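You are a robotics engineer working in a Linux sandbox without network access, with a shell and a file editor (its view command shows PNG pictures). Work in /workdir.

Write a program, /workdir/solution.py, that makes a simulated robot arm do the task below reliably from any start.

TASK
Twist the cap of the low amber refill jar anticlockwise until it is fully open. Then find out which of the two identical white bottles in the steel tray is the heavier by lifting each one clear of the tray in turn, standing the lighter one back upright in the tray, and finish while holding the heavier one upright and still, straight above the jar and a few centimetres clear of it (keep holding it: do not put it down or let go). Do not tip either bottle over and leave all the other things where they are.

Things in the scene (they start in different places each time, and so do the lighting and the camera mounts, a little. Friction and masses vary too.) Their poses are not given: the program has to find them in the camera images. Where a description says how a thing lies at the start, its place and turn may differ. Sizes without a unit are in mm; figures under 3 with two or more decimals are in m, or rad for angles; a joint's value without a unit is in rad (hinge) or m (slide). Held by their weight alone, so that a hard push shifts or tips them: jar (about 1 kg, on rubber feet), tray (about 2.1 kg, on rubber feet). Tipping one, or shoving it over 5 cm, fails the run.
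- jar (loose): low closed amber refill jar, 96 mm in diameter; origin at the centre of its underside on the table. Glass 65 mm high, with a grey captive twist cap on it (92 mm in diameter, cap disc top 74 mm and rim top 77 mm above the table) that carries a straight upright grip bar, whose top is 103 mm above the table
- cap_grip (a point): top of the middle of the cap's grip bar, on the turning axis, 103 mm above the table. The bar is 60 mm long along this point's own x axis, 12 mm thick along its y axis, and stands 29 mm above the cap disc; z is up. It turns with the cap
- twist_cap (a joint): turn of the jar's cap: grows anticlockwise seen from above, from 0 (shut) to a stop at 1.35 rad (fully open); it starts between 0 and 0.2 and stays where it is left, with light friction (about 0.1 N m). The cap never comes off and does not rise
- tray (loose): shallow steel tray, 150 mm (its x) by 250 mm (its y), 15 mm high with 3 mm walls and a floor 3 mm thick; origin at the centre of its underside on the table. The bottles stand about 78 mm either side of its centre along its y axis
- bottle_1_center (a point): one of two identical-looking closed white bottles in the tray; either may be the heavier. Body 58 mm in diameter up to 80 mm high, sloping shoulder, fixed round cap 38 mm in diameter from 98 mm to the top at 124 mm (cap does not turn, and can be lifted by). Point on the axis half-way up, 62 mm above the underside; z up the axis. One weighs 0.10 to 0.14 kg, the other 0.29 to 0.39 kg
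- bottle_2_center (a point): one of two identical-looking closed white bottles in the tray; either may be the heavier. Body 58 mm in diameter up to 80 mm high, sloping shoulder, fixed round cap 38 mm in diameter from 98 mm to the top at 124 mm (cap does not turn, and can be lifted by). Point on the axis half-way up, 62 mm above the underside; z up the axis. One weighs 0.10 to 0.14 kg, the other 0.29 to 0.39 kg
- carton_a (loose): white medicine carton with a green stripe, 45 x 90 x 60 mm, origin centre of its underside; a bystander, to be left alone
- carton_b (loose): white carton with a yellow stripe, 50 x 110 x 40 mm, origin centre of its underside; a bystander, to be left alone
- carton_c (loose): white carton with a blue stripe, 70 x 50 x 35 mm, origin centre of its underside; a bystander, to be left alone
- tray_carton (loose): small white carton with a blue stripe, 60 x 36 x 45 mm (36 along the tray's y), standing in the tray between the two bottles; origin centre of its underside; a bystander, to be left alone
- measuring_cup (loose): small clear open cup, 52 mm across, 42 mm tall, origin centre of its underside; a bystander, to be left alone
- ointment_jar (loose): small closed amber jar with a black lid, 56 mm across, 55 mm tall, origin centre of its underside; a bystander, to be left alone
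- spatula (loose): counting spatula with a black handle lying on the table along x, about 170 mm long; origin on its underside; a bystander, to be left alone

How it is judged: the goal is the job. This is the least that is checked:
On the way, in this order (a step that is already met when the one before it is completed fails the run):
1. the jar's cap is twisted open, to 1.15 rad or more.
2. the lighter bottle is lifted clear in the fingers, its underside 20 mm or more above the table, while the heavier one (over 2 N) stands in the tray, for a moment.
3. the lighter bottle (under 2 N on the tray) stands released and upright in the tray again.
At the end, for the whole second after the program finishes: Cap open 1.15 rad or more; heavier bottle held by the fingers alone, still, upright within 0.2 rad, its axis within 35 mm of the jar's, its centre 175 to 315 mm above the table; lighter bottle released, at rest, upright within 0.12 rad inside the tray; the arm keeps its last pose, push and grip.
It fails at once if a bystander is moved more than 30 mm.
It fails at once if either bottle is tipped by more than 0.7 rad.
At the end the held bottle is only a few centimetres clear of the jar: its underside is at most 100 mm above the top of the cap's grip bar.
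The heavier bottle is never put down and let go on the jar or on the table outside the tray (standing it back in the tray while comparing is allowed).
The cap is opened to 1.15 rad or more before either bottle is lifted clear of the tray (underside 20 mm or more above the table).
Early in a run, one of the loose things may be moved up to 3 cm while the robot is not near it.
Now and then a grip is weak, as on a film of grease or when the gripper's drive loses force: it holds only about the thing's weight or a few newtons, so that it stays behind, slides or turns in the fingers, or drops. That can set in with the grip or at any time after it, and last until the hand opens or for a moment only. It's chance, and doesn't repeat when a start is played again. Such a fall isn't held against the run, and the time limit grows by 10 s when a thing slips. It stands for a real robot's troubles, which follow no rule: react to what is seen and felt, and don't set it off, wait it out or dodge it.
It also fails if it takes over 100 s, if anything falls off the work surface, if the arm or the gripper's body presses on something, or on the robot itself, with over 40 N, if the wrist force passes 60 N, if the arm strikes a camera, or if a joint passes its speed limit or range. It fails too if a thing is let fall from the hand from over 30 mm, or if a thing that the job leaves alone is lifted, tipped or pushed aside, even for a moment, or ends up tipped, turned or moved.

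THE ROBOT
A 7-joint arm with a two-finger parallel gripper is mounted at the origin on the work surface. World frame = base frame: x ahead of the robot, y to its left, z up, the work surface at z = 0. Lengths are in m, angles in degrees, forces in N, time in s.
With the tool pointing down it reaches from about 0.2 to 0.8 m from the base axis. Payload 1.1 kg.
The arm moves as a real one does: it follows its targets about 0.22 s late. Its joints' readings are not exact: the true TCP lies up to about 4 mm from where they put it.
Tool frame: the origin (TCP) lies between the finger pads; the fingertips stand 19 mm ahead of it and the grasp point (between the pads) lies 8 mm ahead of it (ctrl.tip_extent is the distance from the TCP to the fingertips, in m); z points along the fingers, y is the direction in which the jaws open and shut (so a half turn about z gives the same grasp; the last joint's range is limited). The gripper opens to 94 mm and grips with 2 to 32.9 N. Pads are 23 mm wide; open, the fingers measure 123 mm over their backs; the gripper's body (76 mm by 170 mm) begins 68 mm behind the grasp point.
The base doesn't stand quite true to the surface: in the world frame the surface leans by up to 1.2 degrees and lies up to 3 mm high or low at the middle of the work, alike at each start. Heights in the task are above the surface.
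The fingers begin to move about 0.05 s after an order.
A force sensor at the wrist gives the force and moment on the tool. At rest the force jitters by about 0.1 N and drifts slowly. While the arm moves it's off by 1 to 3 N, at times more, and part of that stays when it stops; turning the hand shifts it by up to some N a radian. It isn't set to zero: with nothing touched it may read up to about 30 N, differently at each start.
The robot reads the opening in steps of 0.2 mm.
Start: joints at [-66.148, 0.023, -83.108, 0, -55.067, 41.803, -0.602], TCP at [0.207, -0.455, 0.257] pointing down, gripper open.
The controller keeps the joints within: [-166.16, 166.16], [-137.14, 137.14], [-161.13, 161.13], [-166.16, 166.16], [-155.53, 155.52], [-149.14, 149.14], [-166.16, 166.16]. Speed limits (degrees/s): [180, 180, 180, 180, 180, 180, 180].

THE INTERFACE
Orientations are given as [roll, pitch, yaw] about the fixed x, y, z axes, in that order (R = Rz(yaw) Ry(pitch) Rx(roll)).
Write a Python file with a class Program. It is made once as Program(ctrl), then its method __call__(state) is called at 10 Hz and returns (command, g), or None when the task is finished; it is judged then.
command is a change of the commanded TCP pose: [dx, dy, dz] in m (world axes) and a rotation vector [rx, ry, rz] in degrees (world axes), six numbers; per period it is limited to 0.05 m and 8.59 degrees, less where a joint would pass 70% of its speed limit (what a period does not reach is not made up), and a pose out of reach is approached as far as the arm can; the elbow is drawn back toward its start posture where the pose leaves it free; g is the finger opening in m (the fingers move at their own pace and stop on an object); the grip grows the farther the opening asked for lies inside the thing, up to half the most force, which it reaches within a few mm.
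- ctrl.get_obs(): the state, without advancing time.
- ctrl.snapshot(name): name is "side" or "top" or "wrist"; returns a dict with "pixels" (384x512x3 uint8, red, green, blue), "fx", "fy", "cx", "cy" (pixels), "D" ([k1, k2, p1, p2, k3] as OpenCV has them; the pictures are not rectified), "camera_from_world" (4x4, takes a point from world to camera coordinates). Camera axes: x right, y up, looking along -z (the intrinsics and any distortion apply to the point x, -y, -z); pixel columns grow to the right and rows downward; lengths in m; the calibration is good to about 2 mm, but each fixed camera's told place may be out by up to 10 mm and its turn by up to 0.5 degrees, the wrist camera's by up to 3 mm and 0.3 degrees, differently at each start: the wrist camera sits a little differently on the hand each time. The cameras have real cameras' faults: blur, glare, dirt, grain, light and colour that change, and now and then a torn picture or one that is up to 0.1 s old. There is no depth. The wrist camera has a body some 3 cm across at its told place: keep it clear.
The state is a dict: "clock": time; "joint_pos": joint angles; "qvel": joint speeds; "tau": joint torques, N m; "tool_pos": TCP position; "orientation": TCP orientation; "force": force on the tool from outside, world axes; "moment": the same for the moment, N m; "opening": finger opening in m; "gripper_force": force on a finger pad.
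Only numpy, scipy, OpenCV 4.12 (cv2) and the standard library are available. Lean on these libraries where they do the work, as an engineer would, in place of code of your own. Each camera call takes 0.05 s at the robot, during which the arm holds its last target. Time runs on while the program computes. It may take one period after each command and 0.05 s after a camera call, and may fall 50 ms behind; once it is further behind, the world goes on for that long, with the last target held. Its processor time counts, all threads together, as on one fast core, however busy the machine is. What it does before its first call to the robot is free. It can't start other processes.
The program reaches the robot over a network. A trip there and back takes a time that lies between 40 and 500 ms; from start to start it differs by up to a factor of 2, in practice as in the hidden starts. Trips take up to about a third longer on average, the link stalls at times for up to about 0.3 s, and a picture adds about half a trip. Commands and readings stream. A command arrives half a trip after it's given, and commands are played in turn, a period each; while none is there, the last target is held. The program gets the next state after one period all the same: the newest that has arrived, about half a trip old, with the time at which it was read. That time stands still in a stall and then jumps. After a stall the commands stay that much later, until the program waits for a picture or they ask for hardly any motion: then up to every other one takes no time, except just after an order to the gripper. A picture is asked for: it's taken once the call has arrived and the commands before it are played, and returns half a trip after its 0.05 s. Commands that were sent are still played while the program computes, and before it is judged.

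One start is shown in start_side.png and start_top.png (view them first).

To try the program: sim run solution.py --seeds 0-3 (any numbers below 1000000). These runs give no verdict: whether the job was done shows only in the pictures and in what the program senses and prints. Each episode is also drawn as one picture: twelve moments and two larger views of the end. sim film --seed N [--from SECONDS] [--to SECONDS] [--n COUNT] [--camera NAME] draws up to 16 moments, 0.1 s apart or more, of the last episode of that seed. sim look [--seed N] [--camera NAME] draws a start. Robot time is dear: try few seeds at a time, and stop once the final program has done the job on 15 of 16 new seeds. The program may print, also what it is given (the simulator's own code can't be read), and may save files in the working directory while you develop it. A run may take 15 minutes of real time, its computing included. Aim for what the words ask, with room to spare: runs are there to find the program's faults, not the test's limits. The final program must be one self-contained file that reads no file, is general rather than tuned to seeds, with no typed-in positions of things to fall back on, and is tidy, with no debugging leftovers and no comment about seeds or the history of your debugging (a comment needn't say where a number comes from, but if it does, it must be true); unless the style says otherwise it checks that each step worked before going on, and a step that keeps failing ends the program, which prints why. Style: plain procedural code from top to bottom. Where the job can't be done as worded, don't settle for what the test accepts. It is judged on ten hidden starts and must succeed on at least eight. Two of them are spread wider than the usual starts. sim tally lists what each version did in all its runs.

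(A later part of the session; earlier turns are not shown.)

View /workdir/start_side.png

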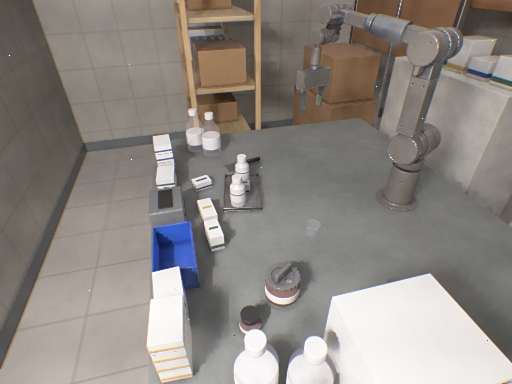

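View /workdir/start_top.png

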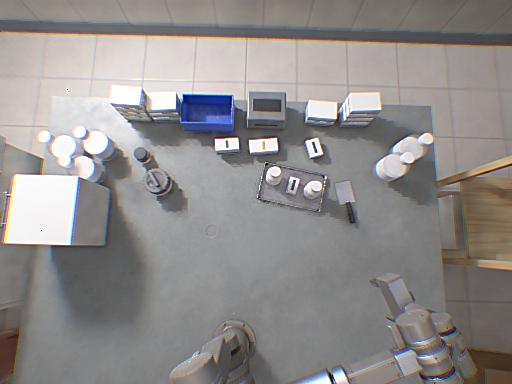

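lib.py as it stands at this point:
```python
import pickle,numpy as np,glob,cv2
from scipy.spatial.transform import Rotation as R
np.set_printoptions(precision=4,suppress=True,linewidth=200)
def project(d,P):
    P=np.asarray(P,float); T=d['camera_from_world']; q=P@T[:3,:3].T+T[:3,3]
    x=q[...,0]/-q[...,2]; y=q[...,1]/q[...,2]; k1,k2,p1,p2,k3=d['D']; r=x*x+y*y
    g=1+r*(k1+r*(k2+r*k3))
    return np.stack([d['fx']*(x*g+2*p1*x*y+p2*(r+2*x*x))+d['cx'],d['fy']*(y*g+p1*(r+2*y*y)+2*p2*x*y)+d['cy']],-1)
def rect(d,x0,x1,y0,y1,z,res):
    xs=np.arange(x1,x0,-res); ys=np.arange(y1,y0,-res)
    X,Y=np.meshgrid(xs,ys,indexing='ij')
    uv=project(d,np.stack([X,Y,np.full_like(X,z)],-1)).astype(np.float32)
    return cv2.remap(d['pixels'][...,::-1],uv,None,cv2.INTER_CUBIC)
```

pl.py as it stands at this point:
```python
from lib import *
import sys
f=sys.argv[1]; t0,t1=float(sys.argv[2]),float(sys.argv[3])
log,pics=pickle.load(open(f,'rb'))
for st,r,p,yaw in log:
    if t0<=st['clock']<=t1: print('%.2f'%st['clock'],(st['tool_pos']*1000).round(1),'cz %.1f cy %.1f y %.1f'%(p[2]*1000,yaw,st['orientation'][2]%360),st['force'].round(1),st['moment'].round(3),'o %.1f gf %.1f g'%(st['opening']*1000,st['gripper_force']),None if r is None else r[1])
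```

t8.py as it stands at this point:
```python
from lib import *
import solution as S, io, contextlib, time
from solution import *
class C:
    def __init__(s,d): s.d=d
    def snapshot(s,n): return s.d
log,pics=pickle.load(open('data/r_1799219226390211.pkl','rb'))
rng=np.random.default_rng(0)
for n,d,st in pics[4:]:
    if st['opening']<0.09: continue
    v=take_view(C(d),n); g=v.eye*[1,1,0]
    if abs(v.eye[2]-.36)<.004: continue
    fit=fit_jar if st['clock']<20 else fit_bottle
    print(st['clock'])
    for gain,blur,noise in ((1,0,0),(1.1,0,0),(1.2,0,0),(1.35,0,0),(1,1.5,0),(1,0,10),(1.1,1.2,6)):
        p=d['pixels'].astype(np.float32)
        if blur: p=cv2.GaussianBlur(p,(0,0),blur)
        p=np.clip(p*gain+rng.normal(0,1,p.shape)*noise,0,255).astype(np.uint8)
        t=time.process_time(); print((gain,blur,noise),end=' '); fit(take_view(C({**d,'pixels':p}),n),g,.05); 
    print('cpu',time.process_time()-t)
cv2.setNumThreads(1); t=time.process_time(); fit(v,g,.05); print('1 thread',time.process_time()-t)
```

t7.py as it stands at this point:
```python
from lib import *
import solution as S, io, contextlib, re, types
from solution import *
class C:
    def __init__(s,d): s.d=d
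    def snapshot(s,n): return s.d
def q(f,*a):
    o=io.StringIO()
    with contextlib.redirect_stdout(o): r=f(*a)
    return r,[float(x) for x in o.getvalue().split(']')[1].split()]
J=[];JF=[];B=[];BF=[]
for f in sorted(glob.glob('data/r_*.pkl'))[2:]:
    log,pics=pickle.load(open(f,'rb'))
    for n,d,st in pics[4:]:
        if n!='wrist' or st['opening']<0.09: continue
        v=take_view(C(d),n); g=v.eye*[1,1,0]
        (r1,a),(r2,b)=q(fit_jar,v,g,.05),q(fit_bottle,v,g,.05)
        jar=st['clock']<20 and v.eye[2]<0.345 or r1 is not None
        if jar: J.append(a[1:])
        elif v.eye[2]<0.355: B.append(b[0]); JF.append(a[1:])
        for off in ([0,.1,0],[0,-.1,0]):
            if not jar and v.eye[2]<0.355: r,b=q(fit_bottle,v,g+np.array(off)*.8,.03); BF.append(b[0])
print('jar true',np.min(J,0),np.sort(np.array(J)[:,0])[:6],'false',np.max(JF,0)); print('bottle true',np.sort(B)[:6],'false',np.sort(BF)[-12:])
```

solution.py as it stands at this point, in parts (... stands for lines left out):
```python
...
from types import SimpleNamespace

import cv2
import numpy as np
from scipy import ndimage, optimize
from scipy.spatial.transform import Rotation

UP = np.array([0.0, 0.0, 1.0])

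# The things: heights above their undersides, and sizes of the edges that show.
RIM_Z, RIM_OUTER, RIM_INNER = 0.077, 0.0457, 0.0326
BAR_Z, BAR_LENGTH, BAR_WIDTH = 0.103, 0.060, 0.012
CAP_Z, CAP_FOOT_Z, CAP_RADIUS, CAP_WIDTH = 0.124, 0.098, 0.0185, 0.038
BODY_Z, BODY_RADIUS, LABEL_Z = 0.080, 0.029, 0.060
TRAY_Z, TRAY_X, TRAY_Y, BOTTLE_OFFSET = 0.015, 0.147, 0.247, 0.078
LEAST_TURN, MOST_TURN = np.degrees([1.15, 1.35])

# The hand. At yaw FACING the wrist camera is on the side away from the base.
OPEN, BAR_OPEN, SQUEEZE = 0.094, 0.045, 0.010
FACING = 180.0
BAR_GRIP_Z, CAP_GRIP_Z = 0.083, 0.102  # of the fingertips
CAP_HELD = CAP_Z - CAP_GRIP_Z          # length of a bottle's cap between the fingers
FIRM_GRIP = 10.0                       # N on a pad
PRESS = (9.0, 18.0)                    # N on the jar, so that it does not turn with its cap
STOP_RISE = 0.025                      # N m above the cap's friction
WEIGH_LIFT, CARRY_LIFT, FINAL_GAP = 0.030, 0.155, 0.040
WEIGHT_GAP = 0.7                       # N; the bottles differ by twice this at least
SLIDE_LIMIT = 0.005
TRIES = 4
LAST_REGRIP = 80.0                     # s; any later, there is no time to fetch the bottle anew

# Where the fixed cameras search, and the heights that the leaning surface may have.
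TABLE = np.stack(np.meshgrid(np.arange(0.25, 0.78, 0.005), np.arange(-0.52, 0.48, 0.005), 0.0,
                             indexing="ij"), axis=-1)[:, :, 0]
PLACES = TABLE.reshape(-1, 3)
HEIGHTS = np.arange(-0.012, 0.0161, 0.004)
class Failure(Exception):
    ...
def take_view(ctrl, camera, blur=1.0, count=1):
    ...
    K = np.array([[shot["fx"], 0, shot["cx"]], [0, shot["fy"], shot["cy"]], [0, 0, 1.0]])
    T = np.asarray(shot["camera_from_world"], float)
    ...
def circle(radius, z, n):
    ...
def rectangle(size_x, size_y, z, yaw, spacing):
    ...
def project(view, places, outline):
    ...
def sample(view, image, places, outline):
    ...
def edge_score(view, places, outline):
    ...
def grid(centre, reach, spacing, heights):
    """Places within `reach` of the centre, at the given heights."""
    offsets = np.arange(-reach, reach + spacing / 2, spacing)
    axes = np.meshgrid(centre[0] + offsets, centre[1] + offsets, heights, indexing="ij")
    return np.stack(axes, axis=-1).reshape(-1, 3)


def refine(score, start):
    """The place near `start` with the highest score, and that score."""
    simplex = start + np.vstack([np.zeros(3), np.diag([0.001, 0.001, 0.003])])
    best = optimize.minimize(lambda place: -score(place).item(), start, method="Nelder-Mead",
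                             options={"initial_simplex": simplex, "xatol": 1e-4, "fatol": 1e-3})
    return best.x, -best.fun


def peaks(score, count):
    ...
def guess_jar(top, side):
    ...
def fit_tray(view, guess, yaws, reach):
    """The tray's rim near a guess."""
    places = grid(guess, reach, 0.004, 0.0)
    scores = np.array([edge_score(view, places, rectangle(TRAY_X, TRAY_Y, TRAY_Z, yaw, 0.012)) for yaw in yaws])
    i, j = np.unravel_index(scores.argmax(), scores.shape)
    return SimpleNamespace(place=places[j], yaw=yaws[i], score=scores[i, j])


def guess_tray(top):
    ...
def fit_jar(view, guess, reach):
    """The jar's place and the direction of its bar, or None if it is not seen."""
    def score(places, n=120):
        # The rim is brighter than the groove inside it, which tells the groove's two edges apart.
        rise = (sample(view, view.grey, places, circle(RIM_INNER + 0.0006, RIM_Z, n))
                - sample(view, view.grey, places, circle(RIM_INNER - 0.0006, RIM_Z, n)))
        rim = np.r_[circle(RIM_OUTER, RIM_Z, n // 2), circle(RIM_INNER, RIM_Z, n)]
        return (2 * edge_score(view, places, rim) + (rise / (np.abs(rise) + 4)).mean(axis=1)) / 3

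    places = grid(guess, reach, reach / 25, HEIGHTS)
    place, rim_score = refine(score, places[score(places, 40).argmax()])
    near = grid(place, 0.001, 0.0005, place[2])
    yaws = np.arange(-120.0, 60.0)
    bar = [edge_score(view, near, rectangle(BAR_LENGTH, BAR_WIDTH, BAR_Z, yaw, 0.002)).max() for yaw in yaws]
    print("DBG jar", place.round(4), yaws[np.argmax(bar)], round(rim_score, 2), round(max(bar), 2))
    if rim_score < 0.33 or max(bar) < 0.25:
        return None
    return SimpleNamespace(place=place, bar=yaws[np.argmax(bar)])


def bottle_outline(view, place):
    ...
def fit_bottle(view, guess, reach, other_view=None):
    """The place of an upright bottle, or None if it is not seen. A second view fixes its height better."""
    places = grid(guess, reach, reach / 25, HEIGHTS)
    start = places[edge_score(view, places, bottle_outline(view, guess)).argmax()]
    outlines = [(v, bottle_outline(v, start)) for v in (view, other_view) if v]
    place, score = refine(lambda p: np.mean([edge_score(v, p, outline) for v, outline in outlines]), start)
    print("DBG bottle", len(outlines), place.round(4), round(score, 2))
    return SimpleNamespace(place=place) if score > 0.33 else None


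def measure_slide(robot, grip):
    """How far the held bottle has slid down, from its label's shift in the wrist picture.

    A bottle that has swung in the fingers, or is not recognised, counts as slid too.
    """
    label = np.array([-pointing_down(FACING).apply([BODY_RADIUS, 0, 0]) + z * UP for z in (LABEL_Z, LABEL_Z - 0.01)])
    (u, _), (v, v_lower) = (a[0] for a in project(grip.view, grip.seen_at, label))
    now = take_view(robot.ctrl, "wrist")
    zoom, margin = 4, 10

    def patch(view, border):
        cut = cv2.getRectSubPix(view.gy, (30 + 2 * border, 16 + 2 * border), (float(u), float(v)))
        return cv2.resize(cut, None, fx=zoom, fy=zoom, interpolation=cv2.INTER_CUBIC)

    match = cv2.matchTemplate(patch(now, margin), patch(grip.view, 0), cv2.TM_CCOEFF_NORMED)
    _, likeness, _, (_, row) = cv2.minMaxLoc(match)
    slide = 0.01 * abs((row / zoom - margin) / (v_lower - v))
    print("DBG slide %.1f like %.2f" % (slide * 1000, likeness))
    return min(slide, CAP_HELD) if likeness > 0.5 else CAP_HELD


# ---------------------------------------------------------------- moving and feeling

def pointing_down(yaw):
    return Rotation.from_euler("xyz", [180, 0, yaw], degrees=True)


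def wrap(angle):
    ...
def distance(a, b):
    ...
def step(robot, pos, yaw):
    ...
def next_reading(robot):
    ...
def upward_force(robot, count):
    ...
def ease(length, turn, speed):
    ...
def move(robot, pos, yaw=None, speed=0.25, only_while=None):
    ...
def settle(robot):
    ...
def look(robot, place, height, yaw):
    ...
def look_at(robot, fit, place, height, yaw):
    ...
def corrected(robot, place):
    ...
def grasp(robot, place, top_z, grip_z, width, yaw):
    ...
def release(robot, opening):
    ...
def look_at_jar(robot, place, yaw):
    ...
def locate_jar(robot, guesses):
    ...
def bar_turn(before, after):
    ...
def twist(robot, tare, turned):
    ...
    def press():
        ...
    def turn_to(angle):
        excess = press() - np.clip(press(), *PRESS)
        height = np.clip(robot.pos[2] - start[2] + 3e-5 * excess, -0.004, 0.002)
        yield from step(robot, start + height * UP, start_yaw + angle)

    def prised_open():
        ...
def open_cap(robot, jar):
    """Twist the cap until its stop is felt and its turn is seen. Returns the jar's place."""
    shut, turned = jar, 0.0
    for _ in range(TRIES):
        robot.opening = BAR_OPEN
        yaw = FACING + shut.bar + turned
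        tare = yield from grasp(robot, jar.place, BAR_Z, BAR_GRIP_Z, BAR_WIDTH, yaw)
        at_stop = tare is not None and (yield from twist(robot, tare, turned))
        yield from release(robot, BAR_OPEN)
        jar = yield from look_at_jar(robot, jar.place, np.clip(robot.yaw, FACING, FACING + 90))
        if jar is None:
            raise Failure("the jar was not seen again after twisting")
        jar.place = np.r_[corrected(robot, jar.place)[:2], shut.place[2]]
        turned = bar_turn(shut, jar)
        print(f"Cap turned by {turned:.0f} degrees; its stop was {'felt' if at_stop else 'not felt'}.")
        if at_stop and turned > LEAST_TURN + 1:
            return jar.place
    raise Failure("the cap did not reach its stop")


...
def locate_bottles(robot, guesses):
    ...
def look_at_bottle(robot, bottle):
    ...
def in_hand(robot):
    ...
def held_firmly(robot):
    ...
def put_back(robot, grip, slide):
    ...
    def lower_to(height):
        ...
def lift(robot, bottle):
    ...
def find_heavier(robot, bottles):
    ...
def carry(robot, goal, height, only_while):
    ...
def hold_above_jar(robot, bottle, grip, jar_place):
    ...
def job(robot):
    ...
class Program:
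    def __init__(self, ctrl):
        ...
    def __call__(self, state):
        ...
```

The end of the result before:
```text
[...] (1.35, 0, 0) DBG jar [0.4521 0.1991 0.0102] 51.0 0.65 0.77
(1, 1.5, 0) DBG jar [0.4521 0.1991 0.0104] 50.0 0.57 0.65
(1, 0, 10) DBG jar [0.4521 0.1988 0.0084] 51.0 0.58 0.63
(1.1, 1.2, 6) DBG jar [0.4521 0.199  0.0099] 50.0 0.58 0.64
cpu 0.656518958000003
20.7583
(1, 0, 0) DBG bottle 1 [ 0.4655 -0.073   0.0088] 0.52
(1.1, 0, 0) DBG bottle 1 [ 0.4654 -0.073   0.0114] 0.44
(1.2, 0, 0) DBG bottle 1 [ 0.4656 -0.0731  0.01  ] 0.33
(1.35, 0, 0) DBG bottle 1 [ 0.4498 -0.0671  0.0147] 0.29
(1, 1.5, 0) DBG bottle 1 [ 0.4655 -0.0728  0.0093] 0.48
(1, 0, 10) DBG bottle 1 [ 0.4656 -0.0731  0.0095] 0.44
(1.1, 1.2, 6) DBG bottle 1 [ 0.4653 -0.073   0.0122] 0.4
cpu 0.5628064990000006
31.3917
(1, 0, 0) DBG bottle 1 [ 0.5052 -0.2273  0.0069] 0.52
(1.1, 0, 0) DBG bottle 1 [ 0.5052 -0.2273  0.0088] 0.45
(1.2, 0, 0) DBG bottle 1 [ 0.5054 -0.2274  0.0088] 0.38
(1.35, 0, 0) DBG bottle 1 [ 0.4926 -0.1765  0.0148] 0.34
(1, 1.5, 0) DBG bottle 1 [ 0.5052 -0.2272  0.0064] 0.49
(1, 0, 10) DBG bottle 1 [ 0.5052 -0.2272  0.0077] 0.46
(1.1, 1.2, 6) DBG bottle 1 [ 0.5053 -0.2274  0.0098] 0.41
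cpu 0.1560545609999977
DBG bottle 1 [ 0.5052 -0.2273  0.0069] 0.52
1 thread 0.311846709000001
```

```bash
cd /workdir; python3 - <<'E'
s=open('solution.py').read()
def between(a,b,new):
    global s
    i=s.index(a); j=s.index(b,i); s=s[:i]+new+s[j:]
def rep(a,b):
    global s
    assert s.count(a)==1,(a,s.count(a)); s=s.replace(a,b)
between('def grid(','def refine(','''def grid(centre, reach, spacing):
    """Places within `reach` of the centre, level with it."""
    offsets = np.arange(-reach, reach + spacing / 2, spacing)
    return centre + np.stack(np.meshgrid(offsets, offsets, 0.0), axis=-1).reshape(-1, 3)


def search(score, guess, reach):
    """The best place on a grid around the guess, at any height the surface may have."""
    levels = [grid(np.r_[guess[:2], z], reach, reach / 22) for z in HEIGHTS]
    return np.concatenate(levels)[np.argmax([score(places) for places in levels])]


''')
rep("places = grid(guess, reach, 0.004, 0.0)","places = grid(guess, reach, 0.004)")
rep('''    places = grid(guess, reach, reach / 25, HEIGHTS)
    place, rim_score = refine(score, places[score(places, 40).argmax()])
    near = grid(place, 0.001, 0.0005, place[2])''','''    place, rim_score = refine(score, search(lambda places: score(places, 32), guess, reach))
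    near = grid(place, 0.001, 0.0005)''')
rep('''    places = grid(guess, reach, reach / 25, HEIGHTS)
    start = places[edge_score(view, places, bottle_outline(view, guess)).argmax()]
''','''    rough = bottle_outline(view, guess)[::2]
    start = search(lambda places: edge_score(view, places, rough), guess, reach)
''')
rep("PRESS = (9.0, 18.0) ","PRESS = (13.0, 22.0)")
rep("-0.004, 0.002)","-0.005, 0.002)")
rep('''UP = np.array''','''cv2.setNumThreads(1)

UP = np.array''')
open('solution.py','w').write(s)
E
python3 t8.py | grep -E "cpu|thread|\(1, 0, 0|1.2, 0"; python3 t7.py
python3 - <<'E'
from lib import *
o=[]
for f in sorted(glob.glob('data/r_*.pkl')):
    log,pics=pickle.load(open(f,'rb'))
    o.append(np.median([np.median(d['pixels'][:200]) for n,d,st in pics if n=='wrist']))
print(sorted(o))
E
cat > inject.py <<'E'

_Q=Program
class Program(_Q):
    mode=MODE; t0=None
    def __call__(s,st):
        r=_Q.__call__(s,st)
        if r is None: return r
        rb=s.p.robot; g=r[1]
        if s.t0 is None:
            if s.mode=='bar' and g<0.01 and st['gripper_force']>10 and abs(r[0][5])>4: s.t0=st['clock']
            if s.mode=='rise' and g<0.03 and rb.pos[2]>0.24: s.t0=st['clock']
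            if s.mode=='over' and g<0.03 and rb.pos[2]>0.25 and rb.pos[1]>0.06: s.t0=st['clock']
            if s.mode=='blip' and g<0.03 and rb.pos[2]>0.25 and abs(r[0][1])>0.012: s.t0=st['clock']
            if s.t0: print('INJECT',s.mode,s.t0); s.n=0
        if s.t0 and s.n<{'bar':14,'rise':4,'over':4,'blip':3}[s.mode]:
            s.n+=1; g={'bar':0.024,'rise':0.040,'over':0.040,'blip':0.0358}[s.mode]
        return r[0],g
E
for m in bar rise blip over; do (cat solution.py devtail.py; echo "MODE='$m'"; cat inject.py) > dev_$m.py; done
(sim run dev_bar.py --seeds 19; sim run dev_rise.py --seeds 13; sim run dev_blip.py --seeds 4; sim run dev_over.py --seeds 18 ) > o.txt; grep -v -E "DBG (jar|tray)|printed" o.txt
```

```text
(1, 0, 0) DBG jar [0.4514 0.1979 0.0089] -23.0 0.61 0.75
(1.2, 0, 0) DBG jar [0.4511 0.1983 0.0108] -23.0 0.66 0.82
cpu 0.07747365200000011
(1, 0, 0) DBG jar [0.451  0.1973 0.0091] -22.0 0.64 0.72
(1.2, 0, 0) DBG jar [0.451  0.1974 0.0103] -22.0 0.65 0.78
cpu 0.14561501900000007
(1, 0, 0) DBG jar [0.452  0.1989 0.0088] 51.0 0.62 0.67
(1.2, 0, 0) DBG jar [0.4519 0.199  0.0093] 51.0 0.68 0.76
cpu 0.11319579400000102
(1, 0, 0) DBG bottle 1 [ 0.4655 -0.073   0.0088] 0.52
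(1.2, 0, 0) DBG bottle 1 [ 0.4656 -0.0731  0.01  ] 0.33
cpu 0.0379753970000003
(1, 0, 0) DBG bottle 1 [ 0.5052 -0.2273  0.0069] 0.52
(1.2, 0, 0) DBG bottle 1 [ 0.5054 -0.2274  0.0088] 0.38
cpu 0.03170855800000005
1 thread 0.02165263300000042
jar true [0.52 0.46] [0.52 0.52 0.52 0.52 0.52 0.52] false [0.29 0.29]
bottle true [0.52 0.52 0.52 0.52 0.52 0.53] false [0.35 0.35 0.35 0.35 0.35 0.36 0.36 0.36 0.36 0.36 0.36 0.37]
[np.float64(105.0), np.float64(108.0), np.float64(111.0), np.float64(112.0), np.float64(113.0), np.float64(117.0), np.float64(117.0), np.float64(118.0), np.float64(124.0), np.float64(125.0), np.float64(129.5), np.float64(131.0), np.float64(131.5), np.float64(132.0), np.float64(134.0), np.float64(135.0), np.float64(136.0), np.float64(140.0), np.float64(141.0), np.float64(144.0), np.float64(220.0), np.float64(221.0)]
seed 19: ran (73.58 s, 1.22 s of it while the program computed)
  peaks (forces smoothed over 0.04 s; joint_speed as a share of its limit): {'wrist_N': 13.52, 'joint_speed': 0.45}
    data/r_1799220356511521.pkl
    DBG err [-0.0013  0.0012  0.    ] -0.0002 0.0001 0.0010505673953323089
    INJECT bar 16.0583
    Cap turned by 1 degrees; its stop was not felt.
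    DBG stop at 81.5 38 [-0.003 -0.005 -0.001  0.009  0.019  0.029  0.065  0.075] press 13.1
    Cap turned by 80 degrees; its stop was felt.
    DBG bottle 1 [ 0.5    -0.1337  0.0109] 0.52
    DBG bottle 1 [ 0.493  -0.2897 -0.0018] 0.66
    DBG bottle 1 [ 0.4993 -0.1329  0.0041] 0.59
    DBG bottle 2 [ 0.4997 -0.1325  0.0076] 0.53
    DBG slide 0.0 like 0.96
    The bottle weighs 3.54 N.
    DBG down: force 6.7 dz -2.0
    DBG bottle 1 [ 0.4998 -0.1333  0.0029] 0.59
    DBG bottle 1 [ 0.4938 -0.2878  0.0008] 0.57
    DBG bottle 2 [ 0.4934 -0.2881  0.0026] 0.59
    DBG slide 0.0 like 0.97
    The bottle weighs 1.37 N.
    DBG down: force 4.4 dz -1.4
    DBG bottle 1 [ 0.4938 -0.288   0.001 ] 0.58
    DBG bottle 1 [ 0.4996 -0.1333  0.0023] 0.58
    DBG slide 0.0 like 0.97
    The bottle weighs 3.35 N.
    DBG slide 0.8 like 0.88
    Done: holding the heavier bottle above the open jar.
seed 19 drawn, picture: /workdir/pics/film_50_19.png
1 run
seed 13: ran (73.17 s, 0.83 s of it while the program computed)
  peaks (forces smoothed over 0.04 s; joint_speed as a share of its limit): {'wrist_N': 13.86, 'joint_speed': 0.45}
    data/r_1799220529529200.pkl
    DBG err [-0.0019 -0.0018  0.    ] 0.0 0.0001 -0.003703696837918185
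    DBG stop at 83.9 42 [0.018 0.005 0.019 0.01  0.032 0.043 0.055 0.073] press 11.2
    Cap turned by 85 degrees; its stop was felt.
    DBG bottle 1 [ 0.561  -0.1708  0.0046] 0.62
    DBG bottle 1 [ 6.216e-01 -3.240e-01 -5.000e-04] 0.69
    DBG bottle 1 [ 0.5611 -0.1728  0.0047] 0.6
    DBG bottle 2 [ 0.5613 -0.1723  0.007 ] 0.58
    DBG slide 0.0 like 0.99
    The bottle weighs 1.40 N.
    DBG down: force 7.1 dz -2.0
    DBG bottle 1 [ 0.5615 -0.1728  0.0033] 0.58
    DBG bottle 1 [ 0.6211 -0.3219  0.0019] 0.6
    DBG bottle 2 [ 0.6212 -0.3223  0.0039] 0.61
    DBG slide 0.0 like 0.94
    The bottle weighs 3.26 N.
    INJECT rise 47.5667
    DBG slide 17.4 like 0.49
    The bottle slipped while it was carried.
    DBG bottle 1 [ 0.6174 -0.3201  0.0019] 0.6
    DBG slide 5.5 like 0.95
    The bottle slipped while it was lifted.
    DBG down: force 0.4 dz -6.3
    DBG bottle 1 [ 0.6175 -0.3206  0.001 ] 0.6
    DBG slide 0.0 like 0.94
    The bottle weighs 3.38 N.
    DBG slide 0.8 like 0.92
    Done: holding the heavier bottle above the open jar.
seed 13 drawn, picture: /workdir/pics/film_51_13.png
1 run
seed 4: ran (49.11 s, 0.57 s of it while the program computed)
  peaks (forces smoothed over 0.04 s; joint_speed as a share of its limit): {'wrist_N': 16.37, 'joint_speed': 0.45}
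    data/r_1799220664821681.pkl
    DBG err [-0.002   0.0002  0.    ] 0.0005 0.0002 -0.0002213045178595474
    DBG stop at 76.1 29 [-0.002  0.001  0.001  0.001  0.021  0.058  0.08   0.095] press 14.3
    Cap turned by 80 degrees; its stop was felt.
    DBG bottle 1 [ 0.4923 -0.0807  0.0016] 0.59
    DBG bottle 1 [ 0.5157 -0.2341  0.0076] 0.61
    DBG bottle 1 [ 0.4917 -0.0827  0.0009] 0.62
    DBG bottle 2 [ 0.492  -0.0819  0.0045] 0.57
    DBG slide 0.0 like 0.97
    The bottle weighs 1.79 N.
    DBG down: force 7.0 dz -2.0
    DBG bottle 1 [ 0.4925 -0.0826  0.0009] 0.61
    DBG bottle 1 [ 0.5167 -0.2372 -0.0009] 0.59
    DBG bottle 2 [ 5.166e-01 -2.374e-01  4.000e-04] 0.59
    DBG slide 0.0 like 0.97
    The bottle weighs 3.37 N.
    INJECT blip 44.3417
    DBG slide 0.8 like 0.94
    Done: holding the heavier bottle above the open jar.
seed 4 drawn, picture: /workdir/pics/film_52_4.png
1 run
seed 18: ran (62.45 s, 0.89 s of it while the program computed)
  peaks (forces smoothed over 0.04 s; joint_speed as a share of its limit): {'wrist_N': 15.0, 'joint_speed': 0.45}
    data/r_1799220747302963.pkl
    DBG err [ 0.0002 -0.0005  0.    ] 0.001 0.0001 6.58563672353652e-05
    DBG stop at 70.7 20 [-0.009 -0.005 -0.01   0.011  0.005  0.025  0.04   0.063] press 12.2
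    Cap turned by 68 degrees; its stop was felt.
    DBG bottle 1 [ 0.6918 -0.1127  0.0037] 0.62
    DBG bottle 1 [ 6.561e-01 -2.765e-01  5.000e-04] 0.67
    DBG bottle 1 [ 0.6907 -0.1153  0.0048] 0.63
    DBG bottle 2 [ 0.6911 -0.1149  0.0083] 0.59
    DBG slide 0.0 like 0.98
    The bottle weighs 1.27 N.
    DBG down: force 4.7 dz -2.0
    DBG bottle 1 [ 0.6911 -0.1154  0.0056] 0.65
    DBG bottle 1 [ 0.6576 -0.2746  0.0019] 0.63
    DBG bottle 2 [ 0.6574 -0.2743  0.0019] 0.62
    DBG slide 0.0 like 0.93
    The bottle weighs 3.25 N.
    INJECT over 47.5583
    DBG slide 15.1 like 0.10
    The bottle slipped while it was carried.
    DBG bottle 1 [0.5808 0.0792 0.0052] 0.66
    DBG bottle 1 [0.5803 0.0784 0.0018] 0.63
    DBG slide 0.0 like 0.98
    The bottle weighs 3.36 N.
    DBG slide 0.0 like 0.97
    Done: holding the heavier bottle above the open jar.
seed 18 drawn, picture: /workdir/pics/film_53_18.png
1 run
```

```bash
cd /workdir; grep -B3 -A3 "stop at 76.1" o.txt;  python3 pl.py data/r_1799220664821681.pkl 18.3 20.6 | cut -c1-118; echo;  python3 pl.py data/r_1799220529529200.pkl 53 61 | cut -c1-118 | awk 'NR%2==0'
python3 - <<'E'
from lib import *
ims=[]
for f in ('data/r_1799220664821681.pkl','data/r_1799220529529200.pkl'):
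    log,pics=pickle.load(open(f,'rb'))
    W=[(d,st) for n,d,st in pics[4:] if st['clock']<24]
    for d,st in W[-2:]:
        e=np.linalg.inv(d['camera_from_world'])[:3,3]; ims.append(rect(d,e[0]-.06,e[0]+.06,e[1]-.06,e[1]+.06,.11,.00025)[:479,:479])
cv2.imwrite('m1.png',np.hstack(ims))
E
```

View /workdir/m1.png

```text
    DBG jar [0.6312 0.1395 0.0041] -15.0 0.56 0.64
    DBG jar [0.6335 0.1376 0.0036] -15.0 0.57 0.65
    DBG err [-0.002   0.0002  0.    ] 0.0005 0.0002 -0.0002213045178595474
    DBG stop at 76.1 29 [-0.002  0.001  0.001  0.001  0.021  0.058  0.08   0.095] press 14.3
    DBG jar [0.6284 0.1429 0.0043] -115.0 0.55 0.56
    Cap turned by 80 degrees; its stop was felt.
    DBG tray [ 0.495 -0.16   0.   ] 12 0.57
18.39 [633.3 137.4 106.6] cz 101.3 cy 238.7 y 236.1 [-4.6 -2.7 14.1] [-0.179  0.869 -0.076] o 12.1 gf 16.5 g 0.002
18.49 [633.3 137.4 106.6] cz 101.3 cy 239.3 y 236.7 [-4.7 -2.4 14.1] [-0.171  0.877 -0.077] o 12.1 gf 16.5 g 0.002
18.59 [633.3 137.4 106.6] cz 101.3 cy 239.9 y 237.3 [-4.9 -2.4 14. ] [-0.165  0.865 -0.097] o 12.1 gf 16.5 g 0.002
18.69 [633.6 137.4 106.6] cz 101.3 cy 240.5 y 237.8 [-4.2 -1.7 13.7] [-0.082  0.729 -0.134] o 12.1 gf 16.5 g 0.002
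18.79 [633.8 137.5 106.6] cz 101.3 cy 241.1 y 238.4 [-3.4 -1.5 12.9] [-0.011  0.608 -0.156] o 12.1 gf 16.5 g 0.002
18.89 [634.  137.5 106.6] cz 101.3 cy 241.1 y 239.0 [-2.8 -1.3 12.8] [ 0.072  0.513 -0.171] o 12.1 gf 16.5 g 0.045
18.99 [634.1 137.6 106.6] cz 101.3 cy 241.1 y 239.6 [-2.2 -0.7 12.7] [ 0.133  0.454 -0.184] o 12.1 gf 16.5 g 0.045
19.09 [633.7 137.5 104.8] cz 101.3 cy 241.1 y 240.3 [ 0.2  0.3 -1. ] [-0.029 -0.014  0.01 ] o 17.7 gf 0.0 g 0.045
19.19 [632.8 137.  101.8] cz 101.3 cy 241.1 y 240.7 [ 1.1 -2.2  2.3] [-0.584 -0.631  0.077] o 35.0 gf 17.1 g 0.045
19.29 [634.  136.3 102.3] cz 104.6 cy 241.1 y 240.8 [ 4.4 -2.7 11.2] [-0.778 -0.99  -0.039] o 41.2 gf 20.8 g 0.045
19.39 [634.7 135.7 102.4] cz 113.0 cy 241.1 y 240.9 [ 5.3 -2.5 10.2] [-0.674 -1.095 -0.029] o 44.4 gf 18.6 g 0.045
19.49 [634.7 135.6 102.4] cz 123.8 cy 241.1 y 240.9 [ 5.4 -2.5 10.1] [-0.655 -1.092 -0.037] o 44.8 gf 18.6 g 0.045
19.59 [634.7 135.6 102.4] cz 134.6 cy 241.1 y 240.9 [ 5.4 -2.3 10. ] [-0.645 -1.069 -0.031] o 44.8 gf 18.8 g 0.045
19.69 [633.8 135.6 102.6] cz 143.0 cy 241.1 y 241.0 [ 4.  -0.1  0.6] [-0.138 -0.839 -0.013] o 44.8 gf 9.9 g 0.045
19.78 [628.4 134.5 104.1] cz 146.3 cy 241.1 y 241.0 [-1.5  0.6 -2.8] [-0.024  0.052  0.013] o 45.0 gf 0.0 g 0.045
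19.89 [627.9 134.4 115.1] cz 148.2 cy 241.1 y 241.0 [-0.  -0.3 -1.8] [-0.019  0.011  0.012] o 45.0 gf 0.0 g 0.094
19.99 [630.6 134.9 129.3] cz 153.3 cy 241.1 y 241.0 [-0.  -0.3 -0.9] [-0.024  0.004  0.007] o 45.0 gf 0.0 g 0.094
20.09 [631.8 135.2 139.4] cz 160.4 cy 241.1 y 241.0 [-0.3 -0.  -1.2] [-0.031 -0.002  0.004] o 50.7 gf 0.0 g 0.094
20.19 [630.9 135.3 144.6] cz 168.6 cy 241.1 y 241.1 [-0.5  0.3 -1.7] [-0.028  0.016  0.001] o 68.7 gf 0.0 g 0.094
20.29 [629.8 134.  151.4] cz 176.8 cy 241.1 y 241.2 [-0.   0.3 -1. ] [ 0.002 -0.011  0.006] o 88.0 gf 0.0 g 0.094
20.39 [625.7 127.6 158.6] cz 183.9 cy 241.1 y 241.2 [ 0.6  0.3 -1.5] [-0.009 -0.007  0.007] o 93.3 gf 0.0 g 0.094
20.49 [617.7 118.  164.3] cz 188.9 cy 241.1 y 241.2 [-1.2 -0.4 -1.3] [-0.016  0.023  0.002] o 93.9 gf 0.0 g 0.094
20.59 [609.9 107.3 171. ] cz 190.9 cy 241.1 y 241.1 [-0.3 -0.6 -1.6] [-0.024  0.016  0.004] o 94.1 gf 0.0 g 0.094

53.10 [ 616.  -319.   125.7] cz 125.7 cy 180.0 y 180.0 [-0.6  8.2  2.3] [-0.063 -0.067  0.258] o 37.6 gf 16.4 g 0.0279
53.50 [ 615.6 -318.8  125.5] cz 125.7 cy 180.0 y 180.0 [0.1 8.1 3.1] [-0.039 -0.122  0.252] o 38.0 gf 3.2 g 0.02799999
53.70 [ 615.3 -318.7  125.5] cz 125.7 cy 180.0 y 180.0 [0.2 8.1 3.3] [-0.053 -0.129  0.244] o 38.0 gf 3.2 g 0.02799999
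53.89 [ 615.1 -318.6  125.4] cz 125.7 cy 180.0 y 180.0 [0.3 7.9 3.1] [-0.059 -0.131  0.251] o 38.0 gf 3.2 g 0.02799999
54.09 [ 615.  -318.5  125.4] cz 125.7 cy 180.0 y 180.0 [0.2 7.9 3.3] [-0.077 -0.122  0.251] o 38.0 gf 3.2 g 0.02799999
54.48 [ 614.9 -318.4  125.3] cz 125.7 cy 180.0 y 180.0 [0.2 8.  3.2] [-0.084 -0.132  0.248] o 38.0 gf 3.2 g 0.02799999
54.68 [ 615.1 -318.6  125.9] cz 125.7 cy 180.0 y 180.0 [-0.2  8.3  2.7] [-0.038 -0.058  0.247] o 38.0 gf 3.2 g 0.02799
54.88 [ 615.4 -318.7  126.3] cz 125.7 cy 180.0 y 180.0 [-0.4  7.9  2.5] [-0.024 -0.06   0.25 ] o 38.0 gf 3.2 g 0.02799
55.08 [ 615.5 -318.8  126.5] cz 124.3 cy 180.0 y 180.0 [-0.5  7.8  2.7] [-0.037 -0.052  0.251] o 38.0 gf 3.2 g 0.02799
55.28 [ 615.7 -318.5  126.6] cz 123.7 cy 180.0 y 180.0 [-0.3  7.8  2.8] [-0.065 -0.045  0.245] o 38.0 gf 3.2 g 0.02799
55.48 [ 615.7 -318.5  126.6] cz 123.1 cy 180.0 y 180.0 [-0.3  7.8  2.7] [-0.065 -0.037  0.241] o 38.0 gf 3.2 g 0.02799
55.68 [ 616.1 -318.7  125.7] cz 122.5 cy 180.0 y 180.0 [-0.2  8.1  3.1] [-0.059 -0.076  0.249] o 38.0 gf 3.2 g 0.02799
55.88 [ 616.3 -318.8  125.2] cz 121.9 cy 180.0 y 180.0 [-0.5  7.9  3. ] [-0.034 -0.052  0.243] o 38.0 gf 3.2 g 0.02799
56.08 [ 616.6 -318.9  125. ] cz 121.3 cy 180.0 y 180.0 [-0.2  8.   3.3] [-0.016 -0.048  0.248] o 38.0 gf 3.2 g 0.02799
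56.28 [ 616.2 -318.7  123.9] cz 120.7 cy 180.0 y 180.0 [0.1 7.7 3.1] [-0.053 -0.097  0.253] o 38.0 gf 3.2 g 0.02799999
56.48 [ 615.6 -318.4  122.8] cz 120.1 cy 180.0 y 180.0 [0.  7.8 3.2] [-0.093 -0.101  0.244] o 38.0 gf 3.2 g 0.02799999
56.68 [ 615.3 -318.3  121.2] cz 119.5 cy 180.0 y 180.0 [0.1 7.4 3.3] [-0.133 -0.09   0.242] o 37.8 gf 3.2 g 0.02799999
56.88 [ 615.2 -318.2  120.7] cz 118.9 cy 180.0 y 180.0 [-0.3  7.6  3.4] [-0.126 -0.06   0.243] o 37.8 gf 3.2 g 0.02799
57.08 [ 615.6 -318.4  120.3] cz 118.6 cy 180.0 y 180.0 [-0.2  7.8  3.4] [-0.101 -0.068  0.242] o 37.8 gf 3.2 g 0.094
57.28 [ 615.6 -318.4  119.7] cz 118.6 cy 180.0 y 180.0 [0.1 8.3 3. ] [-0.007 -0.089  0.246] o 43.4 gf 0.0 g 0.094
57.48 [ 615.6 -318.4  119.3] cz 118.6 cy 180.0 y 180.0 [0.1 8.4 3.1] [-0.003 -0.086  0.245] o 81.8 gf 0.0 g 0.094
57.68 [ 615.6 -318.4  119.3] cz 130.3 cy 180.0 y 180.0 [0.  8.2 3. ] [-0.003 -0.093  0.242] o 93.9 gf 0.0 g 0.094
57.88 [ 615.6 -318.4  119.3] cz 152.0 cy 180.0 y 180.0 [-0.1  8.4  3. ] [-0.001 -0.084  0.247] o 94.1 gf 0.0 g 0.094
58.08 [ 613.9 -317.5  124. ] cz 163.6 cy 180.0 y 180.0 [-0.3  8.3  2. ] [ 0.004 -0.082  0.246] o 94.1 gf 0.0 g 0.094
58.28 [ 615.7 -318.5  148.1] cz 169.5 cy 180.0 y 180.0 [-0.3  8.8  3.7] [-0.001 -0.087  0.254] o 94.1 gf 0.0 g 0.094
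58.48 [ 615.1 -318.1  162.3] cz 182.3 cy 180.0 y 180.0 [0.  8.3 3.1] [-0.001 -0.071  0.25 ] o 94.1 gf 0.0 g 0.094
58.67 [ 607.  -313.9  174. ] cz 195.1 cy 180.0 y 180.3 [1.  8.6 3.2] [ 0.03  -0.111  0.247] o 94.1 gf 0.0 g 0.094
58.88 [ 583.1 -310.4  185.5] cz 200.9 cy 180.0 y 180.4 [-0.6  8.   2.4] [-0.002 -0.078  0.25 ] o 94.1 gf 0.0 g 0.094
59.08 [ 560.7 -308.3  197.9] cz 200.9 cy 180.0 y 180.4 [-0.8  8.3  3.2] [ 0.005 -0.064  0.241] o 94.1 gf 0.0 g 0.094
59.28 [ 548.  -309.2  201.9] cz 200.9 cy 180.0 y 180.1 [-0.5  8.4  2.8] [-0.002 -0.063  0.251] o 94.1 gf 0.0 g 0.094
59.48 [ 544.7 -310.1  201.2] cz 200.9 cy 180.0 y 180.0 [0.1 8.5 3.1] [ 0.005 -0.086  0.247] o 94.1 gf 0.0 g 0.094
59.88 [ 543.8 -310.7  201.6] cz 194.8 cy 180.0 y 180.0 [-0.2  8.3  2.9] [-0.003 -0.078  0.244] o 94.1 gf 0.0 g 0.094
60.08 [ 543.8 -310.7  201.6] cz 181.4 cy 180.0 y 180.0 [-0.1  8.5  2.9] [ 0.007 -0.086  0.256] o 94.1 gf 0.0 g 0.094
60.27 [ 552.9 -315.4  195.7] cz 168.0 cy 180.0 y 179.6 [-1.1  7.6  2.8] [-0.006 -0.055  0.244] o 94.1 gf 0.0 g 0.094
60.48 [ 576.4 -318.5  182.2] cz 161.9 cy 180.0 y 179.7 [-0.4  8.2  2.8] [ 0.002 -0.082  0.245] o 94.1 gf 0.0 g 0.094
60.67 [ 598.8 -321.1  169.2] cz 148.9 cy 180.0 y 179.7 [0.1 8.6 3.7] [-0.005 -0.094  0.245] o 94.1 gf 0.0 g 0.094
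60.88 [ 611.6 -320.7  162. ] cz 128.7 cy 180.0 y 179.9 [0.5 8.4 2.8] [ 0.    -0.108  0.248] o 94.1 gf 0.0 g 0.094
```

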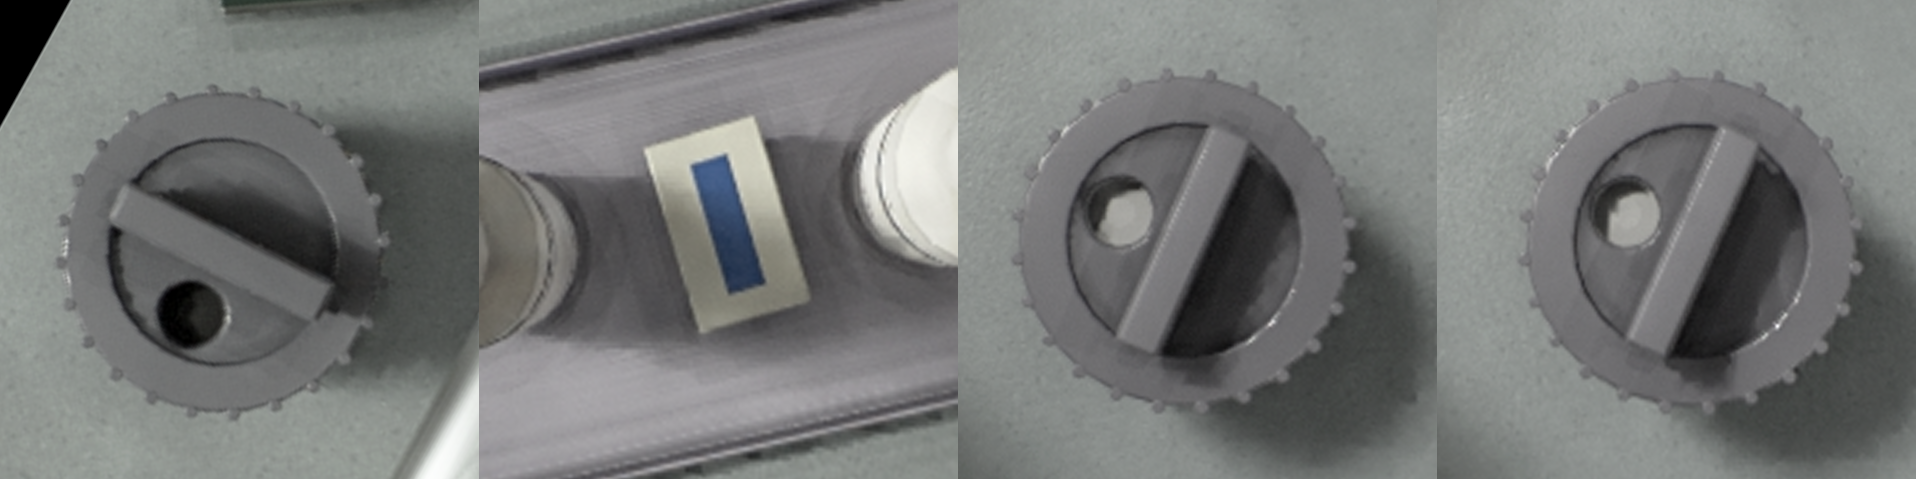

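```bash
cd /workdir; python3 - <<'E'
s=open('solution.py').read()
def between(a,b,new):
    global s
    i=s.index(a); j=s.index(b,i); s=s[:i]+new+s[j:]
def rep(a,b):
    global s
    assert s.count(a)==1,(a,s.count(a)); s=s.replace(a,b)
rep("BAR_GRIP_Z, CAP_GRIP_Z = 0.083, 0.102","BAR_GRIP_Z, CAP_GRIP_Z = 0.085, 0.102")
rep("np.arange(-120.0, 60.0)","np.arange(-110.0, 70.0)  # the half turn from which the last joint can do the whole twist")
rep("LAST_REGRIP = 80.0","LAST_REGRIP = 76.0")
rep('''        at_stop = tare is not None and (yield from twist(robot, tare, turned))
''','''        unloaded = robot.pos
        at_stop = tare is not None and (yield from twist(robot, tare, turned))
        # An arm that is still pressing would spring down onto the rim as the fingers open.
        yield from move(robot, unloaded)
        yield from settle(robot)
''')
between("    now = take_view(robot.ctrl, \"wrist\")\n    zoom","# ---------------------------------------------------------------- moving",'''    zoom, margin = 4, 10

    def patch(view, border):
        cut = cv2.getRectSubPix(view.gy, (30 + 2 * border, 16 + 2 * border), (float(u), float(v)))
        return cv2.resize(cut, None, fx=zoom, fy=zoom, interpolation=cv2.INTER_CUBIC)

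    slide = CAP_HELD
    for _ in range(2):  # one bad picture must not pass for a slip
        now = take_view(robot.ctrl, "wrist")
        match = cv2.matchTemplate(patch(now, margin), patch(grip.view, 0), cv2.TM_CCOEFF_NORMED)
        _, likeness, _, (_, row) = cv2.minMaxLoc(match)
        if likeness > 0.5:
            slide = min(slide, 0.01 * abs((row / zoom - margin) / (v_lower - v)))
        print("DBG slide %.1f like %.2f" % (slide * 1000, likeness))
        if slide < SLIDE_LIMIT:
            break
    return slide


''')
open('solution.py','w').write(s)
E
cat solution.py devtail.py > dev.py; sim run dev.py --seeds 20-23 > o.txt; grep -v -E "DBG (bottle|tray|slide|down)|drawn|printed" o.txt
python3 - <<'E'
from lib import *
import re
for f in re.findall(r'data/r_.*pkl',open('o.txt').read()):
    log,pics=pickle.load(open(f,'rb'))
    i=[k for k,l in enumerate(log) if l[0]['gripper_force']>5][0]; j=[k for k,l in enumerate(log) if k>i and l[0]['opening']>0.014][0]
    print(f[-8:],'z at grip %.1f'%(log[i][0]['tool_pos'][2]*1e3),[(round(float(l[0]['tool_pos'][2]*1e3),1),round(float(l[0]['force'][2]-log[i-2][0]['force'][2])),round(l[0]['gripper_force'])) for l in log[j-9:j+6]])
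E
```

```text
seed 20: ran (53.5 s, 1.25 s of it while the program computed)
  peaks (forces smoothed over 0.04 s; joint_speed as a share of its limit): {'wrist_N': 14.23, 'joint_speed': 0.46}
    data/r_1799220940229130.pkl
    DBG jar [0.4707 0.2898 0.0095] 35.0 0.58 0.67
    DBG jar [0.4709 0.2897 0.0092] 34.0 0.58 0.63
    DBG jar [0.4693 0.2911 0.0095] 34.0 0.56 0.6
    DBG jar [0.4708 0.2897 0.0094] 34.0 0.58 0.63
    DBG err [-0.0014  0.0001  0.    ] 0.0 0.0001 0.0025528563558212597
    DBG stop at 77.3 31 [ 0.    -0.001 -0.     0.01   0.014  0.039  0.054  0.06 ] press 10.0
    DBG jar [0.4705 0.2923 0.0096] -70.0 0.57 0.6
    Cap turned by 76 degrees; its stop was felt.
    The bottle weighs 1.29 N.
    The bottle weighs 3.27 N.
    Done: holding the heavier bottle above the open jar.
seed 21: ran (51.67 s, 0.87 s of it while the program computed)
  peaks (forces smoothed over 0.04 s; joint_speed as a share of its limit): {'wrist_N': 14.8, 'joint_speed': 0.45}
    data/r_1799220940058144.pkl
    DBG jar [0.6741 0.2192 0.009 ] -11.0 0.57 0.6
    DBG jar [0.6745 0.219  0.0084] -11.0 0.57 0.63
    DBG jar [0.6721 0.2218 0.008 ] -11.0 0.58 0.65
    DBG jar [0.6746 0.2189 0.0083] -11.0 0.57 0.64
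    DBG err [-0.0027 -0.0002  0.    ] -0.0003 0.0001 0.0021297944930422025
    DBG stop at 75.5 28 [0.005 0.009 0.007 0.002 0.005 0.035 0.043 0.059] press 11.7
    DBG jar [0.6756 0.2222 0.0089] 65.0 0.56 0.54
    Cap turned by 76 degrees; its stop was felt.
    The bottle weighs 1.55 N.
    The bottle weighs 3.28 N.
    Done: holding the heavier bottle above the open jar.
seed 22: ran (69.48 s, 1.53 s of it while the program computed)
  peaks (forces smoothed over 0.04 s; joint_speed as a share of its limit): {'wrist_N': 18.37, 'joint_speed': 0.47}
    data/r_1799220940062177.pkl
    DBG jar [0.4477 0.1134 0.0069] -2.0 0.58 0.47
    DBG jar [0.4645 0.104  0.0068] -1.0 0.58 0.66
    DBG jar [0.4645 0.1039 0.0064] -1.0 0.54 0.6
    DBG jar [0.4653 0.1029 0.0061] -2.0 0.57 0.47
    DBG err [-0.001  -0.0001  0.    ] 0.0004 0.0206 -0.0025243468206857414
    DBG jar [0.4646 0.104  0.0066] -1.0 0.54 0.62
    DBG jar [0.4654 0.1028 0.0062] -2.0 0.57 0.46
    DBG err [-0.001  -0.0002  0.    ] 0.0004 0.0001 -0.0025331792855812917
    DBG stop at 76.7 30 [ 0.001 -0.008 -0.004 -0.006 -0.005  0.095  0.093  0.096] press 14.4
    DBG jar [0.466  0.1041 0.0066] -105.0 0.55 0.62
    Cap turned by 77 degrees; its stop was felt.
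    The bottle weighs 3.35 N.
    The bottle weighs 1.48 N.
    The bottle weighs 3.46 N.
    Done: holding the heavier bottle above the open jar.
seed 23: ran (64.5 s, 1.07 s of it while the program computed)
  peaks (forces smoothed over 0.04 s; joint_speed as a share of its limit): {'wrist_N': 14.15, 'joint_speed': 0.45}
    data/r_1799220940063686.pkl
    DBG jar [0.5837 0.2152 0.0103] -3.0 0.59 0.67
    DBG jar [0.5839 0.2152 0.0094] -2.0 0.6 0.68
    DBG jar [0.5838 0.2162 0.01  ] -2.0 0.6 0.68
    DBG jar [0.5838 0.2152 0.0097] -2.0 0.6 0.68
    DBG err [-0.0005 -0.0005  0.    ] 0.0003 0.0001 0.004797456720197404
    DBG stop at 76.1 29 [-0.008 -0.015 -0.019 -0.017 -0.011  0.02   0.032  0.054] press 11.1
    DBG jar [0.5861 0.2172 0.0113] -106.0 0.57 0.58
    Cap turned by 76 degrees; its stop was felt.
    The bottle weighs 3.18 N.
    The bottle weighs 1.77 N.
    The bottle weighs 3.31 N.
    Done: holding the heavier bottle above the open jar.
4 run
9130.pkl z at grip 114.3 [(114.2, 12, 16), (114.2, 11, 16), (114.2, 10, 16), (114.2, 10, 16), (114.2, 14, 16), (114.2, 13, 16), (114.2, 13, 16), (114.2, 13, 16), (114.2, 13, 16), (113.5, -1, 0), (113.2, 0, 0), (113.3, 0, 0), (113.3, 0, 0), (113.3, 0, 0), (113.1, -1, 0)]
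8144.pkl z at grip 113.0 [(112.9, 13, 17), (112.9, 13, 17), (112.9, 12, 17), (112.9, 11, 17), (112.9, 11, 17), (112.9, 11, 17), (112.9, 10, 17), (112.9, 10, 17), (112.9, 10, 17), (112.1, 0, 0), (111.4, -1, 0), (111.3, -1, 0), (111.2, 0, 0), (111.1, 0, 0), (111.8, -1, 0)]
2177.pkl z at grip 111.2 [(111.1, 17, 17), (111.1, 15, 17), (111.1, 14, 17), (111.1, 14, 17), (111.1, 12, 17), (111.1, 12, 17), (111.1, 11, 17), (111.1, 11, 17), (110.9, 0, 0), (110.5, 1, 0), (110.5, 0, 0), (110.5, 0, 0), (110.5, 0, 0), (110.4, 0, 0), (110.2, 0, 0)]
3686.pkl z at grip 114.7 [(114.6, 12, 16), (114.6, 11, 16), (114.6, 11, 17), (114.6, 10, 17), (114.6, 10, 17), (114.6, 10, 17), (114.6, 10, 17), (114.6, 10, 17), (114.6, 10, 17), (113.8, 0, 0), (113.6, 0, 0), (113.5, 0, 0), (113.5, 0, 0), (113.5, 0, 0), (113.4, 0, 0)]
```

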